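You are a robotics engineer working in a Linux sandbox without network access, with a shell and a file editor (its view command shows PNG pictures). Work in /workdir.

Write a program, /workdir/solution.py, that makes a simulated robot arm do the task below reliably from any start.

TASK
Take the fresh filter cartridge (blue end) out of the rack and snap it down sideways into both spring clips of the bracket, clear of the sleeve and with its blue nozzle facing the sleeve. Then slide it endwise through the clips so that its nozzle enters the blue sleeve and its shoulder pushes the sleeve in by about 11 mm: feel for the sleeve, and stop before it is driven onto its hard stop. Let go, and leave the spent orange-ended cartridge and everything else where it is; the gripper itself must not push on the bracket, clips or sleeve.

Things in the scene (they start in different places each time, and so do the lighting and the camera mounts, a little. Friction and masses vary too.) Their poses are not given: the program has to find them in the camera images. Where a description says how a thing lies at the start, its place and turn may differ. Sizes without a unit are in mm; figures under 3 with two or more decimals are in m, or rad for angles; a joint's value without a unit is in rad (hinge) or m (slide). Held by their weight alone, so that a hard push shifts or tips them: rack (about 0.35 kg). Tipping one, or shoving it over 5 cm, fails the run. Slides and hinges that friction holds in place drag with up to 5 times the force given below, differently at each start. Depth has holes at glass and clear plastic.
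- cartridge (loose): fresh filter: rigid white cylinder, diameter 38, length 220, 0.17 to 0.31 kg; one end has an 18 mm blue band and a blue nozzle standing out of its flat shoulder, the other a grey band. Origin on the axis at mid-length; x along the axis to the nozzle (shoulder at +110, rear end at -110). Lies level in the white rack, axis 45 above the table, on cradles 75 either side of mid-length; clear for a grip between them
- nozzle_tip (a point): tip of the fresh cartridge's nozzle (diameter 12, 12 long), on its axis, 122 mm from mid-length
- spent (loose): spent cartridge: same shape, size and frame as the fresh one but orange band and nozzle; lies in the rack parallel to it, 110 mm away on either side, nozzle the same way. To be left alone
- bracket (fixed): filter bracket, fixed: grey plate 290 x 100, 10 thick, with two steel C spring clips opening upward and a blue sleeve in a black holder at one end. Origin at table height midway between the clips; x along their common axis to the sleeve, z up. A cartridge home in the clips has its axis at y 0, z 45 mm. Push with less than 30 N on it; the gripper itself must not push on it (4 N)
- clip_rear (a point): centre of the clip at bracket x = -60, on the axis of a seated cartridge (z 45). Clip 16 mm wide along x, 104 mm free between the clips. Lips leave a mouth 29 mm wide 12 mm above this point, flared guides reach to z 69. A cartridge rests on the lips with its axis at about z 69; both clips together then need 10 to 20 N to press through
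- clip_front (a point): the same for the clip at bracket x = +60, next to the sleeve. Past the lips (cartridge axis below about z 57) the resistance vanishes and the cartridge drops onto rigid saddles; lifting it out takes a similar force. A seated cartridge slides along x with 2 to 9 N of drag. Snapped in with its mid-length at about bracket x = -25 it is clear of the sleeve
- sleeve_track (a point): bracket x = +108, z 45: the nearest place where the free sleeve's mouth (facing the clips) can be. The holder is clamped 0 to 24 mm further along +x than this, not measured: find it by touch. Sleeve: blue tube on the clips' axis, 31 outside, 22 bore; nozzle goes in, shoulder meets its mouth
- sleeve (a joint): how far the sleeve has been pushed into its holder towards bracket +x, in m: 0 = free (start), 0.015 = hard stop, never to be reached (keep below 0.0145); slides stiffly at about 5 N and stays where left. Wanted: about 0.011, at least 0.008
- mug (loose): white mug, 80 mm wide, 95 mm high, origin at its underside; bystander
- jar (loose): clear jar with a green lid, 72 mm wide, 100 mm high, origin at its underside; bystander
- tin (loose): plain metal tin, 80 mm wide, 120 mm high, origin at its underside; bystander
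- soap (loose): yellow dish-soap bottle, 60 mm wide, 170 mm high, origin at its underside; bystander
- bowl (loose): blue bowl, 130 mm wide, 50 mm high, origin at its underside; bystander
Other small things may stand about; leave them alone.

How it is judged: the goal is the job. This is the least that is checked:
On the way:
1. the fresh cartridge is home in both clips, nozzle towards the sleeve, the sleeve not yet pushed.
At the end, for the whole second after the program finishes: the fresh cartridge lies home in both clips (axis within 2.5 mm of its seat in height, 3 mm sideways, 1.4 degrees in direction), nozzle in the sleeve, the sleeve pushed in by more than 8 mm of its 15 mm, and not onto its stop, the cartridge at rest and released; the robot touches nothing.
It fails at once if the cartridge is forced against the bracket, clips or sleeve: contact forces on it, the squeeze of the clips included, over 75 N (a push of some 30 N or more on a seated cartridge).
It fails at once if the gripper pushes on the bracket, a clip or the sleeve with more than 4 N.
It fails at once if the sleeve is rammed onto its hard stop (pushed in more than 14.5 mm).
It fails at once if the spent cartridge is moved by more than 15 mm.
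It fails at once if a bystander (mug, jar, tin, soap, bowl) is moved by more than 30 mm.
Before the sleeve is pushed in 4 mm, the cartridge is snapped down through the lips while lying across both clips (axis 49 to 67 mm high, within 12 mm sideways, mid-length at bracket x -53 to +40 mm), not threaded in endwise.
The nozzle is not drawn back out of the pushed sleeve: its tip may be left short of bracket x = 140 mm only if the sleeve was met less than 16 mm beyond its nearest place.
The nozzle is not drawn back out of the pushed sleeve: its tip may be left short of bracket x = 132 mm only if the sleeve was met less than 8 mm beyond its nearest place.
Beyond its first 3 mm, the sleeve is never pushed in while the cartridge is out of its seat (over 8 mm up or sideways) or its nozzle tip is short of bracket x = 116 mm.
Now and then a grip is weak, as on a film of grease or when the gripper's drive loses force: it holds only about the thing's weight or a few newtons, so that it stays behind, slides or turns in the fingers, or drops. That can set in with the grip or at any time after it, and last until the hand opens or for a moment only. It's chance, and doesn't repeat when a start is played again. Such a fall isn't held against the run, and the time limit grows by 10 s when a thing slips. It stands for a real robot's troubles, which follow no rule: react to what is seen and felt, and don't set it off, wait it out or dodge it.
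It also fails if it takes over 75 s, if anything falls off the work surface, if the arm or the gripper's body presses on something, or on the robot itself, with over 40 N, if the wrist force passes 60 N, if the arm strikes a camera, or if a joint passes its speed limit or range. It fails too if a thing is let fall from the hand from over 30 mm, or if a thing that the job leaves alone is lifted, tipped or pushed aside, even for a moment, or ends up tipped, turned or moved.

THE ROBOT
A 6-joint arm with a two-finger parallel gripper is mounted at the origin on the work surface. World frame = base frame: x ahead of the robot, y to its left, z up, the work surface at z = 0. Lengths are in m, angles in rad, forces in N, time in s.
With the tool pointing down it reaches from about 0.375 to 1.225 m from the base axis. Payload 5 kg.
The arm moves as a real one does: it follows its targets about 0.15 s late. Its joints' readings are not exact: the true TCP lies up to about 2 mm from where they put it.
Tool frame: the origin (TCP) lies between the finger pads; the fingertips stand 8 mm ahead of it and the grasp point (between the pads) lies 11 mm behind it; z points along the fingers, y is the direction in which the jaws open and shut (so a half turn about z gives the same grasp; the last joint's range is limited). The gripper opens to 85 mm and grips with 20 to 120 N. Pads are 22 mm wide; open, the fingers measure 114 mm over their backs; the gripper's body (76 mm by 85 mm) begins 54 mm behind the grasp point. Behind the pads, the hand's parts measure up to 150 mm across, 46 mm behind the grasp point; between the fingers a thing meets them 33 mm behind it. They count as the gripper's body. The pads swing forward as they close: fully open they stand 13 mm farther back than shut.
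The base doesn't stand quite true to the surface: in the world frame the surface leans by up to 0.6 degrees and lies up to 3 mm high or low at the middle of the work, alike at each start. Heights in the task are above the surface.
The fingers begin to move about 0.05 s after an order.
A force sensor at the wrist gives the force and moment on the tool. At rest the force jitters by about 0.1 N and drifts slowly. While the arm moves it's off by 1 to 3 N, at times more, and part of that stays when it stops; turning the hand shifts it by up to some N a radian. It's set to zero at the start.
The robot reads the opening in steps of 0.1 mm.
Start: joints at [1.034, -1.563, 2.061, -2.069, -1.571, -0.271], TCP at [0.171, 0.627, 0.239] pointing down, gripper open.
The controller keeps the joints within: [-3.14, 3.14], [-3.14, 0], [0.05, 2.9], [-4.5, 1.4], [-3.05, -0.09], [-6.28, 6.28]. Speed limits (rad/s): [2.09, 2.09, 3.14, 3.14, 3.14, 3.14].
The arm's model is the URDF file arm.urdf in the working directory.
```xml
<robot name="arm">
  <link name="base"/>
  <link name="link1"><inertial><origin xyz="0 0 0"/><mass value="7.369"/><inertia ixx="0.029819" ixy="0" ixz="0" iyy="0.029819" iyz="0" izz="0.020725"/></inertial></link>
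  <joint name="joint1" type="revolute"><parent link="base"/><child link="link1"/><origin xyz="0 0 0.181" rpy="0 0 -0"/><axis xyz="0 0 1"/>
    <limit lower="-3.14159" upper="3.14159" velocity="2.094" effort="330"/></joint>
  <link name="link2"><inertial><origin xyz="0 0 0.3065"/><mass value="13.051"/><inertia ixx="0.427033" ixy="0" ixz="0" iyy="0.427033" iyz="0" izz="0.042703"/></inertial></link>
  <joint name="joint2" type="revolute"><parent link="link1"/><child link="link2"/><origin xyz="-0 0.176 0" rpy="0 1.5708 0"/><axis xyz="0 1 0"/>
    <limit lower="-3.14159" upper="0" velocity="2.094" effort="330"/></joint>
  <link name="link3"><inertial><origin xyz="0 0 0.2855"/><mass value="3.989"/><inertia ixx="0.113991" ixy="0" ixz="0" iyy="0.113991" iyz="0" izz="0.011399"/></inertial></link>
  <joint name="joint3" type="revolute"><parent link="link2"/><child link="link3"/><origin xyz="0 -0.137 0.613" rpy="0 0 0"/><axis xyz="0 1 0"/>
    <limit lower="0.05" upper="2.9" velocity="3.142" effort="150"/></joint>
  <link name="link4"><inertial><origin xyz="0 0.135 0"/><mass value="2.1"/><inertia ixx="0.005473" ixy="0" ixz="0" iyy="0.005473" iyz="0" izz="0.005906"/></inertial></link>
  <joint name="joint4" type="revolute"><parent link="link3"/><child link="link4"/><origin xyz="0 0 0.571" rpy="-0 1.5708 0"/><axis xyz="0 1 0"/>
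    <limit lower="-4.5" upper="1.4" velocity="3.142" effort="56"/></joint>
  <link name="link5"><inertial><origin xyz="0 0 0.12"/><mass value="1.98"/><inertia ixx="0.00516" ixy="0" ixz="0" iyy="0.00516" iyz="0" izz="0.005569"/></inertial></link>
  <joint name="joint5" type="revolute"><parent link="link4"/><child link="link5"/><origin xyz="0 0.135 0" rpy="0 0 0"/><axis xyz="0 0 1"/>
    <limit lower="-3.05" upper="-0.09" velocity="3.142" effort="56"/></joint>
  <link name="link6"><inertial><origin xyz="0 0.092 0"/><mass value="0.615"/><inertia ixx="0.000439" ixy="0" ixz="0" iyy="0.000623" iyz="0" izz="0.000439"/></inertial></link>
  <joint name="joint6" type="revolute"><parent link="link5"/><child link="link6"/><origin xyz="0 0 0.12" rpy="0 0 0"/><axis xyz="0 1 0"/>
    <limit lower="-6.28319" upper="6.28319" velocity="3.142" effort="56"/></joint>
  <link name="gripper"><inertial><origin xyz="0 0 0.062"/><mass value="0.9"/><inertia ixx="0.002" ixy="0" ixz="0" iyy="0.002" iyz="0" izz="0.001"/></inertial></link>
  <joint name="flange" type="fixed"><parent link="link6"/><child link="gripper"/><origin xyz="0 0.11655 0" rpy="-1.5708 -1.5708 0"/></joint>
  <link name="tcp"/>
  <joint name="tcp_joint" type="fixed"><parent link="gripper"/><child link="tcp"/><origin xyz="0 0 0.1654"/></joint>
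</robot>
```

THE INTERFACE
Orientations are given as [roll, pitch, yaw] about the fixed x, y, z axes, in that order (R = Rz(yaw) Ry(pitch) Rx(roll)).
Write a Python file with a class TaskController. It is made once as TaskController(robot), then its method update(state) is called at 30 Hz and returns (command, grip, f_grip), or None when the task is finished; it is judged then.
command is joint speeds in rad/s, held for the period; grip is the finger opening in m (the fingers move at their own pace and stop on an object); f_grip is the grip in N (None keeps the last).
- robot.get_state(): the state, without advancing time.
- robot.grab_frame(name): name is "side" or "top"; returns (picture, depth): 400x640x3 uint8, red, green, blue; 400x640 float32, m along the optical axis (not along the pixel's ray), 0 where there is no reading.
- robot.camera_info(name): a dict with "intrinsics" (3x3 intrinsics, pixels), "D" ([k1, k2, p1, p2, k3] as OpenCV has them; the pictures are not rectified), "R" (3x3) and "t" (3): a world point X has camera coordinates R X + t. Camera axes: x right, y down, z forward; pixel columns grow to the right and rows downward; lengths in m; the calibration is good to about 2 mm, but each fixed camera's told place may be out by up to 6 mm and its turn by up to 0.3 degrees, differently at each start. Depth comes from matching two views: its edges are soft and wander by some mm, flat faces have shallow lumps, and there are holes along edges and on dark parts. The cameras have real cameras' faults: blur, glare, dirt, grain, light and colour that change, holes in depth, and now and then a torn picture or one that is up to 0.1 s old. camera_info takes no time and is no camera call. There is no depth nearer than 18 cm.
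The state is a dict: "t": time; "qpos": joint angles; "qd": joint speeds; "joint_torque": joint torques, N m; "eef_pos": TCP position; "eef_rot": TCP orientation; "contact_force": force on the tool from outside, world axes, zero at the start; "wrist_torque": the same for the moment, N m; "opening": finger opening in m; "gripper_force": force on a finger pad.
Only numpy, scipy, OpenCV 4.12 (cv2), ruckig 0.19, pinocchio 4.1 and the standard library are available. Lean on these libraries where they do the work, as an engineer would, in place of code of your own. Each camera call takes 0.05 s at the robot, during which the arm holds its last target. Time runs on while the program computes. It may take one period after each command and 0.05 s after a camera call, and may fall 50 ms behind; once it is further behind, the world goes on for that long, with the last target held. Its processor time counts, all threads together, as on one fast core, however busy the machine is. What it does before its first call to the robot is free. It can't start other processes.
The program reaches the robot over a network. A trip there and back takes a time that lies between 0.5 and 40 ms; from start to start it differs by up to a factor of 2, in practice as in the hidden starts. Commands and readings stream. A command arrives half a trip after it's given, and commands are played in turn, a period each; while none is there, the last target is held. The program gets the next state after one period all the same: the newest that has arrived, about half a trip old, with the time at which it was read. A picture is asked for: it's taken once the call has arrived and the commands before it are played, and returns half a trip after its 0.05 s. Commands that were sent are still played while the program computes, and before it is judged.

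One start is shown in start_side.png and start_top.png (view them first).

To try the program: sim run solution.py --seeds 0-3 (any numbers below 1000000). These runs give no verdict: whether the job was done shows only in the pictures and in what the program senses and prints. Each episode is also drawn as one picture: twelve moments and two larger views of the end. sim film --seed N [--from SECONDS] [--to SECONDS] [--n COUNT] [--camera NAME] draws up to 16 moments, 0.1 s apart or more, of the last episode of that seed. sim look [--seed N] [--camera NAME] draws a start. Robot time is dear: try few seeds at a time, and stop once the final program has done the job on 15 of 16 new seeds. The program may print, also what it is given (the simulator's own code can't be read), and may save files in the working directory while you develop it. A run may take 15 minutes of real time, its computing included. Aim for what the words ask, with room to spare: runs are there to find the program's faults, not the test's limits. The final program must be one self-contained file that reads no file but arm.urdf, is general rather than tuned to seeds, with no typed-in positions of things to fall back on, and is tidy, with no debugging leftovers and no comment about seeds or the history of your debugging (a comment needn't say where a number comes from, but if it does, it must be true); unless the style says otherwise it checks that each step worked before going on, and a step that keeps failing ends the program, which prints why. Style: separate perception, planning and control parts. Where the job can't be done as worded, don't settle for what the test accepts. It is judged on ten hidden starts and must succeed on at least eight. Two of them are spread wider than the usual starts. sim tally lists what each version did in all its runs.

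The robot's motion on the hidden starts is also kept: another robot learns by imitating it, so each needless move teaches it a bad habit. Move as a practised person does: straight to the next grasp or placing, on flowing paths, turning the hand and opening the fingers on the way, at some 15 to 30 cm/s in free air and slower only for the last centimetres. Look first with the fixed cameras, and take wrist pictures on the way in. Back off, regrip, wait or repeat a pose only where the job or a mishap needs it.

View /workdir/start_side.png

View /workdir/start_top.png

```bash
cd /workdir; ls -la; sim --help; sim run --help; sim look --help; sim film --help; nproc; python3 -V
```

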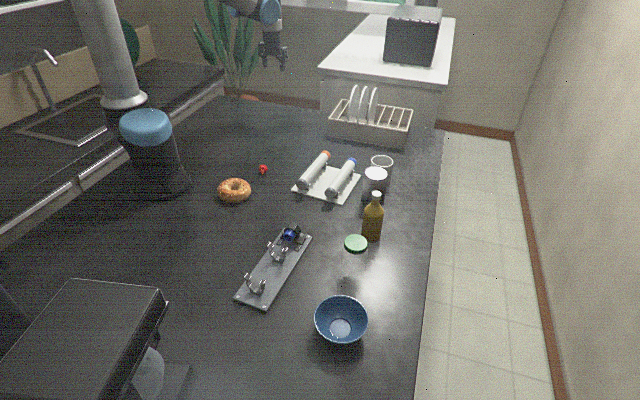

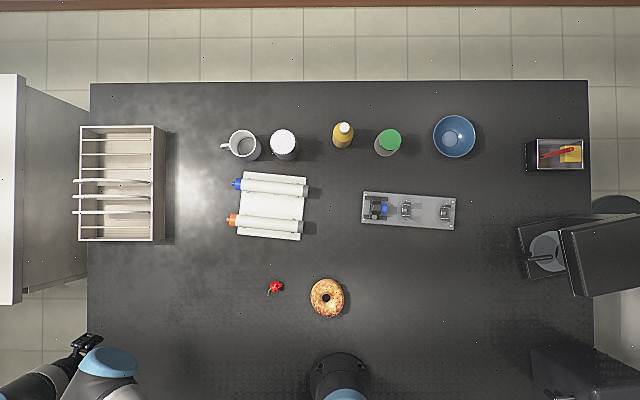

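```text
total 928
drwxr-xr-x  3 agent agent   4096 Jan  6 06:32 .
drwxr-xr-x 23 root  root    4096 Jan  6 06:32 ..
-rw-r--r--  1 agent agent   2861 Jan  1  1970 arm.urdf
drwxr-xr-x  2 agent agent   4096 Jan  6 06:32 pics
-rw-r--r--  1 agent agent 576053 Jan  1  1970 start_side.png
-rw-r--r--  1 agent agent 354185 Jan  1  1970 start_top.png
usage: sim [-h] {run,look,film,tally} ...

positional arguments:
  {run,look,film,tally}

options:
  -h, --help            show this help message and exit
usage: sim run [-h] [--seeds SEEDS] [--film] program

positional arguments:
  program

options:
  -h, --help     show this help message and exit
  --seeds SEEDS
  --film
usage: sim look [-h] [--seed SEED] [--camera CAMERA]

options:
  -h, --help       show this help message and exit
  --seed SEED
  --camera CAMERA
usage: sim film [-h] [--seed SEED] [--from START] [--to STOP] [--n N]
                [--camera CAMERA]

options:
  -h, --help       show this help message and exit
  --seed SEED
  --from START
  --to STOP
  --n N
  --camera CAMERA
4
Python 3.13.15
```

```bash
cd /workdir; mkdir -p data; cat > cap.py <<'E'
import numpy as np, pickle, time, os
class TaskController:
    def __init__(s, robot):
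        s.r=robot
    def update(s, st):
        d={'st':st}
        for c in ('top','side'):
            d[c]=dict(info=s.r.camera_info(c), fr=[s.r.grab_frame(c) for _ in range(4)])
        n=len([f for f in os.listdir('data') if f.startswith('cap')])
        pickle.dump(d,open(f'data/cap{n:03d}_{os.getpid()}.pkl','wb'))
        print(n,st, d['top']['info'], d['side']['info'], s.r.get_state()['t'])
        return None
E
time sim run cap.py --seeds 0-7; ls data pics
```

```text
seed 0: ran (1.73 s)
  peaks (forces smoothed over 0.04 s; joint_speed as a share of its limit): {'wrist_N': 0.03, 'joint_speed': 0.0}
  printed:
    2 {'t': 0.0, 'qpos': array([ 1.03399144, -1.56330458,  2.06121619, -2.06879681, -1.57080108,
           -0.27102224]), 'qd': array([ 4.88061153e-04, -1.35355741e-04, -2.68730790e-04, -8.40888074e-04,
            1.92046731e-04, -4.75118428e-05]), 'joint_torque': array([-4.11633204e-02, -4.20216229e+01, -4.15337219e+01, -4.13370737e+00,
           -1.11663053e-02,  6.80968376e-03]), 'eef_pos': array([0.17075385, 0.62718016, 0.23933857]), 'eef_rot': array([ 3.14156428e+00, -8.43577548e-05,  1.30501368e+00]), 'contact_force': array([0., 0., 0.]), 'wrist_torque': array([-2.99880770e-05, -4.21941824e-04,  2.55236997e-04]), 'gripper_force': 0.0, 'opening': 0.0854} {'intrinsics': array([[386.42222222,   0.        , 321.1       ],
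           [  0.        , 386.56111111, 199.57777778],
           [  0.        ,   0.        ,   1.        ]]), 'D': array([ 8.700e-03, -5.664e-02, -3.500e-04,  8.000e-05,  3.764e-02]), 'R': array([[-0.00735304, -0.99995491,  0.00600926],
           [-0.99784957,  0.00694588, -0.06517661],
           [ 0.06513193, -0.00647558, -0.99785565]]), 't': array([0.03538847, 0.5922164 , 1.16330157])} {'intrinsics': array([[366.18,   0.  , 321.49],
           [  0.  , 366.23, 195.12],
           [  0.  ,   0.  ,   1.  ]]), 'D': array([-0.03299,  0.0374 ,  0.00034, -0.00014, -0.01302]), 'R': array([[ 0.95877098,  0.28410604,  0.00647787],
           [ 0.18039747, -0.59085682, -0.78634914],
           [-0.21957904,  0.75509733, -0.61774839]]), 't': array([-0.57585995, -0.03824423,  1.27869507])} 0.4333
seed 1: ran (1.74 s)
  peaks (forces smoothed over 0.04 s; joint_speed as a share of its limit): {'wrist_N': 0.03, 'joint_speed': 0.0}
  printed:
    3 {'t': 0.0, 'qpos': array([ 1.0340018 , -1.56329509,  2.06120174, -2.06880712, -1.57079815,
           -0.27099485]), 'qd': array([-2.25404479e-05,  2.24582777e-04, -1.59828271e-04, -5.64314667e-04,
            1.61289160e-03,  5.96750119e-04]), 'joint_torque': array([-3.74536911e-02, -4.20440550e+01, -4.15252552e+01, -4.13116691e+00,
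            7.73713954e-03,  1.58972608e-02]), 'eef_pos': array([0.17075251, 0.62719221, 0.23934284]), 'eef_rot': array([ 3.14156302e+00, -9.98486552e-05,  1.30499664e+00]), 'contact_force': array([0., 0., 0.]), 'wrist_torque': array([0.00489055, 0.00326018, 0.00184281]), 'gripper_force': 0.0, 'opening': 0.0854} {'intrinsics': array([[386.42222222,   0.        , 321.1       ],
           [  0.        , 386.56111111, 199.57777778],
           [  0.        ,   0.        ,   1.        ]]), 'D': array([ 8.700e-03, -5.664e-02, -3.500e-04,  8.000e-05,  3.764e-02]), 'R': array([[-0.02014793, -0.9997957 ,  0.00162131],
           [-0.99697484,  0.01996928, -0.07511583],
           [ 0.0750681 , -0.00312983, -0.9971735 ]]), 't': array([0.05750429, 0.58710391, 1.17954708])} {'intrinsics': array([[366.18,   0.  , 321.49],
           [  0.  , 366.23, 195.12],
           [  0.  ,   0.  ,   1.  ]]), 'D': array([-0.03299,  0.0374 ,  0.00034, -0.00014, -0.01302]), 'R': array([[ 0.96469747,  0.26228384, -0.02379023],
           [ 0.14688142, -0.61081052, -0.77803365],
           [-0.21859698,  0.74707275, -0.62777199]]), 't': array([-0.57873866, -0.0128759 ,  1.27708498])} 0.4417
seed 2: ran (1.73 s)
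  peaks (forces smoothed over 0.04 s; joint_speed as a share of its limit): {'wrist_N': 0.03, 'joint_speed': 0.0}
  printed:
    1 {'t': 0.0, 'qpos': array([ 1.03401574, -1.56329473,  2.0612084 , -2.06879777, -1.57080942,
           -0.27098653]), 'qd': array([-0.00011462, -0.00023642,  0.00094024, -0.00026718,  0.00125512,
           -0.00059044]), 'joint_torque': array([-4.11018665e-02, -4.20591341e+01, -4.15343904e+01, -4.13404839e+00,
           -9.61407893e-03, -1.23554382e-02]), 'eef_pos': array([0.17074327, 0.62718754, 0.23933736]), 'eef_rot': array([ 3.14155654e+00, -8.10673409e-05,  1.30500228e+00]), 'contact_force': array([0., 0., 0.]), 'wrist_torque': array([-7.50754247e-05,  7.10489439e-04,  5.35775434e-04]), 'gripper_force': 0.0, 'opening': 0.0854} {'intrinsics': array([[386.42222222,   0.        , 321.1       ],
           [  0.        , 386.56111111, 199.57777778],
           [  0.        ,   0.        ,   1.        ]]), 'D': array([ 8.700e-03, -5.664e-02, -3.500e-04,  8.000e-05,  3.764e-02]), 'R': array([[ 0.01461245, -0.99945688,  0.02953675],
           [-0.99739842, -0.01665505, -0.07013559],
           [ 0.07058943, -0.02843506, -0.99710008]]), 't': array([0.02276064, 0.59510181, 1.18783761])} {'intrinsics': array([[366.18,   0.  , 321.49],
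           [  0.  , 366.23, 195.12],
           [  0.  ,   0.  ,   1.  ]]), 'D': array([-0.03299,  0.0374 ,  0.00034, -0.00014, -0.01302]), 'R': array([[ 0.96017966,  0.27918177,  0.01060913],
           [ 0.18940971, -0.62257624, -0.75929098],
           [-0.2053752 ,  0.73106523, -0.65066478]]), 't': array([-0.58580162, -0.05297224,  1.28127685])} 0.4333
seed 3: ran (1.72 s)
  peaks (forces smoothed over 0.04 s; joint_speed as a share of its limit): {'wrist_N': 0.03, 'joint_speed': 0.0}
  printed:
    0 {'t': 0.0, 'qpos': array([ 1.03400569, -1.5632966 ,  2.06119806, -2.06879895, -1.57078421,
           -0.2710003 ]), 'qd': array([-0.00023622,  0.00046334,  0.0005515 , -0.0001202 ,  0.00066185,
           -0.00041704]), 'joint_torque': array([-5.54195257e-02, -4.20844685e+01, -4.15382443e+01, -4.11485646e+00,
           -1.54165525e-03, -2.48615588e-03]), 'eef_pos': array([0.17074652, 0.62719458, 0.2393451 ]), 'eef_rot': array([ 3.14157725e+00, -1.00714607e-04,  1.30500600e+00]), 'contact_force': array([0., 0., 0.]), 'wrist_torque': array([-0.00385006,  0.00060302,  0.00293499]), 'gripper_force': 0.0, 'opening': 0.0854} {'intrinsics': array([[386.42222222,   0.        , 321.1       ],
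           [  0.        , 386.56111111, 199.57777778],
           [  0.        ,   0.        ,   1.        ]]), 'D': array([ 8.700e-03, -5.664e-02, -3.500e-04,  8.000e-05,  3.764e-02]), 'R': array([[ 0.02341519, -0.99971176, -0.00530255],
           [-0.99891319, -0.02318201, -0.04043566],
           [ 0.04030108,  0.0062436 , -0.99916807]]), 't': array([0.04389807, 0.57257686, 1.20404325])} {'intrinsics': array([[366.18,   0.  , 321.49],
           [  0.  , 366.23, 195.12],
           [  0.  ,   0.  ,   1.  ]]), 'D': array([-0.03299,  0.0374 ,  0.00034, -0.00014, -0.01302]), 'R': array([[ 0.95904421,  0.28320749,  0.00526484],
           [ 0.18134581, -0.59961282, -0.779473  ],
           [-0.21759572,  0.74850383, -0.6264137 ]]), 't': array([-0.56304819, -0.03301791,  1.25628674])} 0.425
seed 4: ran (1.73 s)
  peaks (forces smoothed over 0.04 s; joint_speed as a share of its limit): {'wrist_N': 0.03, 'joint_speed': 0.0}
  printed:
    5 {'t': 0.0, 'qpos': array([ 1.03400424, -1.56329465,  2.06120548, -2.06879064, -1.57079599,
           -0.27100101]), 'qd': array([ 3.81333078e-05,  2.69268536e-04,  2.60674174e-04, -8.63170083e-04,
            4.66919282e-04,  1.28126564e-04]), 'joint_torque': array([-4.40851961e-02, -4.20724070e+01, -4.15383209e+01, -4.12726456e+00,
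           -2.49127307e-02, -9.39408953e-03]), 'eef_pos': array([0.17074704, 0.62718718, 0.23933827]), 'eef_rot': array([ 3.14157063e+00, -8.05333677e-05,  1.30500525e+00]), 'contact_force': array([0., 0., 0.]), 'wrist_torque': array([ 0.00068297, -0.00127738,  0.00597752]), 'gripper_force': 0.0, 'opening': 0.0854} {'intrinsics': array([[386.42222222,   0.        , 321.1       ],
           [  0.        , 386.56111111, 199.57777778],
           [  0.        ,   0.        ,   1.        ]]), 'D': array([ 8.700e-03, -5.664e-02, -3.500e-04,  8.000e-05,  3.764e-02]), 'R': array([[ 0.01204679, -0.99986398, -0.01126467],
           [-0.99682228, -0.0111215 , -0.07887752],
           [ 0.07874151,  0.0121791 , -0.99682067]]), 't': array([0.04413842, 0.59433597, 1.18003431])} {'intrinsics': array([[366.18,   0.  , 321.49],
           [  0.  , 366.23, 195.12],
           [  0.  ,   0.  ,   1.  ]]), 'D': array([-0.03299,  0.0374 ,  0.00034, -0.00014, -0.01302]), 'R': array([[ 9.46940469e-01,  3.21408943e-01,  1.99327967e-04],
           [ 1.99686195e-01, -5.87832665e-01, -7.83950369e-01],
           [-2.51851488e-01,  7.42394133e-01, -6.20823468e-01]]), 't': array([-0.54070427, -0.04154947,  1.3289385 ])} 0.4333
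seed 5: ran (1.74 s)
  peaks (forces smoothed over 0.04 s; joint_speed as a share of its limit): {'wrist_N': 0.03, 'joint_speed': 0.0}
  printed:
    4 {'t': 0.0, 'qpos': array([ 1.03400647, -1.56330563,  2.06120278, -2.06881475, -1.57079402,
           -0.27101403]), 'qd': array([ 3.19469449e-04,  8.73683639e-04,  1.10717732e-04, -1.19260672e-03,
            1.03528095e-03, -5.91212375e-05]), 'joint_torque': array([-4.23931064e-02, -4.21037599e+01, -4.15554551e+01, -4.11937998e+00,
           -2.95040558e-02,  7.93122074e-03]), 'eef_pos': array([0.17074907, 0.62719442, 0.23934972]), 'eef_rot': array([ 3.14156241e+00, -1.17461053e-04,  1.30502050e+00]), 'contact_force': array([0., 0., 0.]), 'wrist_torque': array([-0.00575271, -0.00202329, -0.00049079]), 'gripper_force': 0.0, 'opening': 0.0854} {'intrinsics': array([[386.42222222,   0.        , 321.1       ],
           [  0.        , 386.56111111, 199.57777778],
           [  0.        ,   0.        ,   1.        ]]), 'D': array([ 8.700e-03, -5.664e-02, -3.500e-04,  8.000e-05,  3.764e-02]), 'R': array([[-0.01619776, -0.9996374 ,  0.02151053],
           [-0.9980619 ,  0.01487197, -0.06042569],
           [ 0.06008388, -0.02244761, -0.9979409 ]]), 't': array([0.04341897, 0.57918261, 1.17959684])} {'intrinsics': array([[366.18,   0.  , 321.49],
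           [  0.  , 366.23, 195.12],
           [  0.  ,   0.  ,   1.  ]]), 'D': array([-0.03299,  0.0374 ,  0.00034, -0.00014, -0.01302]), 'R': array([[ 0.96549924,  0.25961049, -0.02033723],
           [ 0.14544532, -0.60239737, -0.78483314],
           [-0.21600201,  0.75479785, -0.61937334]]), 't': array([-0.56691191,  0.00521208,  1.27683494])} 0.4417
seed 6: ran (1.73 s)
  peaks (forces smoothed over 0.04 s; joint_speed as a share of its limit): {'wrist_N': 0.03, 'joint_speed': 0.0}
  printed:
    6 {'t': 0.0, 'qpos': array([ 1.03399051, -1.56330734,  2.06120241, -2.06880339, -1.57081286,
           -0.27098832]), 'qd': array([-0.00028033,  0.00073102,  0.00052509, -0.00092147,  0.00057116,
            0.00018321]), 'joint_torque': array([-4.94046065e-02, -4.20742126e+01, -4.15355222e+01, -4.11123352e+00,
            6.75757329e-03,  7.61641956e-03]), 'eef_pos': array([0.17076207, 0.62718632, 0.23934965]), 'eef_rot': array([ 3.14154674e+00, -1.03479580e-04,  1.30497883e+00]), 'contact_force': array([0., 0., 0.]), 'wrist_torque': array([ 0.00071153, -0.0038498 ,  0.00265458]), 'gripper_force': 0.0, 'opening': 0.0854} {'intrinsics': array([[386.42222222,   0.        , 321.1       ],
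           [  0.        , 386.56111111, 199.57777778],
           [  0.        ,   0.        ,   1.        ]]), 'D': array([ 8.700e-03, -5.664e-02, -3.500e-04,  8.000e-05,  3.764e-02]), 'R': array([[ 0.01273632, -0.99989934,  0.00625205],
           [-0.99872234, -0.01302662, -0.04882613],
           [ 0.04890266, -0.00562219, -0.99878773]]), 't': array([0.02087396, 0.59409407, 1.18628776])} {'intrinsics': array([[366.18,   0.  , 321.49],
           [  0.  , 366.23, 195.12],
           [  0.  ,   0.  ,   1.  ]]), 'D': array([-0.03299,  0.0374 ,  0.00034, -0.00014, -0.01302]), 'R': array([[ 0.94953155,  0.31278883,  0.02351569],
           [ 0.20959395, -0.57691134, -0.78945784],
           [-0.23336713,  0.75454387, -0.61335416]]), 't': array([-0.55811504, -0.03810297,  1.29416945])} 0.4333
seed 7: ran (1.73 s)
  peaks (forces smoothed over 0.04 s; joint_speed as a share of its limit): {'wrist_N': 0.03, 'joint_speed': 0.0}
  printed:
    7 {'t': 0.0, 'qpos': array([ 1.0339943 , -1.5632943 ,  2.0612002 , -2.06881873, -1.57079591,
           -0.27101067]), 'qd': array([-0.00017561,  0.00012231,  0.00050971, -0.00046709,  0.00141997,
           -0.00047432]), 'joint_torque': array([-4.45293879e-02, -4.20549256e+01, -4.15493877e+01, -4.09491937e+00,
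           -2.27218415e-02, -2.38229332e-02]), 'eef_pos': array([0.1707588 , 0.62719483, 0.2393447 ]), 'eef_rot': array([ 3.14156187e+00, -1.12353298e-04,  1.30500498e+00]), 'contact_force': array([0., 0., 0.]), 'wrist_torque': array([ 0.0045367 , -0.0015813 , -0.00418875]), 'gripper_force': 0.0, 'opening': 0.0854} {'intrinsics': array([[386.42222222,   0.        , 321.1       ],
           [  0.        , 386.56111111, 199.57777778],
           [  0.        ,   0.        ,   1.        ]]), 'D': array([ 8.700e-03, -5.664e-02, -3.500e-04,  8.000e-05,  3.764e-02]), 'R': array([[ 0.02985232, -0.99949876, -0.01053928],
           [-0.99654803, -0.02894373, -0.07780927],
           [ 0.07746523,  0.01282568, -0.99691255]]), 't': array([0.03787492, 0.58788086, 1.1617201 ])} {'intrinsics': array([[366.18,   0.  , 321.49],
           [  0.  , 366.23, 195.12],
           [  0.  ,   0.  ,   1.  ]]), 'D': array([-0.03299,  0.0374 ,  0.00034, -0.00014, -0.01302]), 'R': array([[ 0.96572548,  0.25839837, -0.02458835],
           [ 0.14374294, -0.61127413, -0.77825568],
           [-0.21613022,  0.74804694, -0.62746594]]), 't': array([-0.55979408, -0.01445844,  1.28938838])} 0.4333
8 run
data:
cap000_921.pkl
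cap001_920.pkl
cap002_917.pkl
cap003_923.pkl
cap004_2537.pkl
cap005_2534.pkl
cap006_2540.pkl
cap007_2543.pkl

pics:

real	0m16.649s
user	0m0.026s
sys	0m0.008s
```

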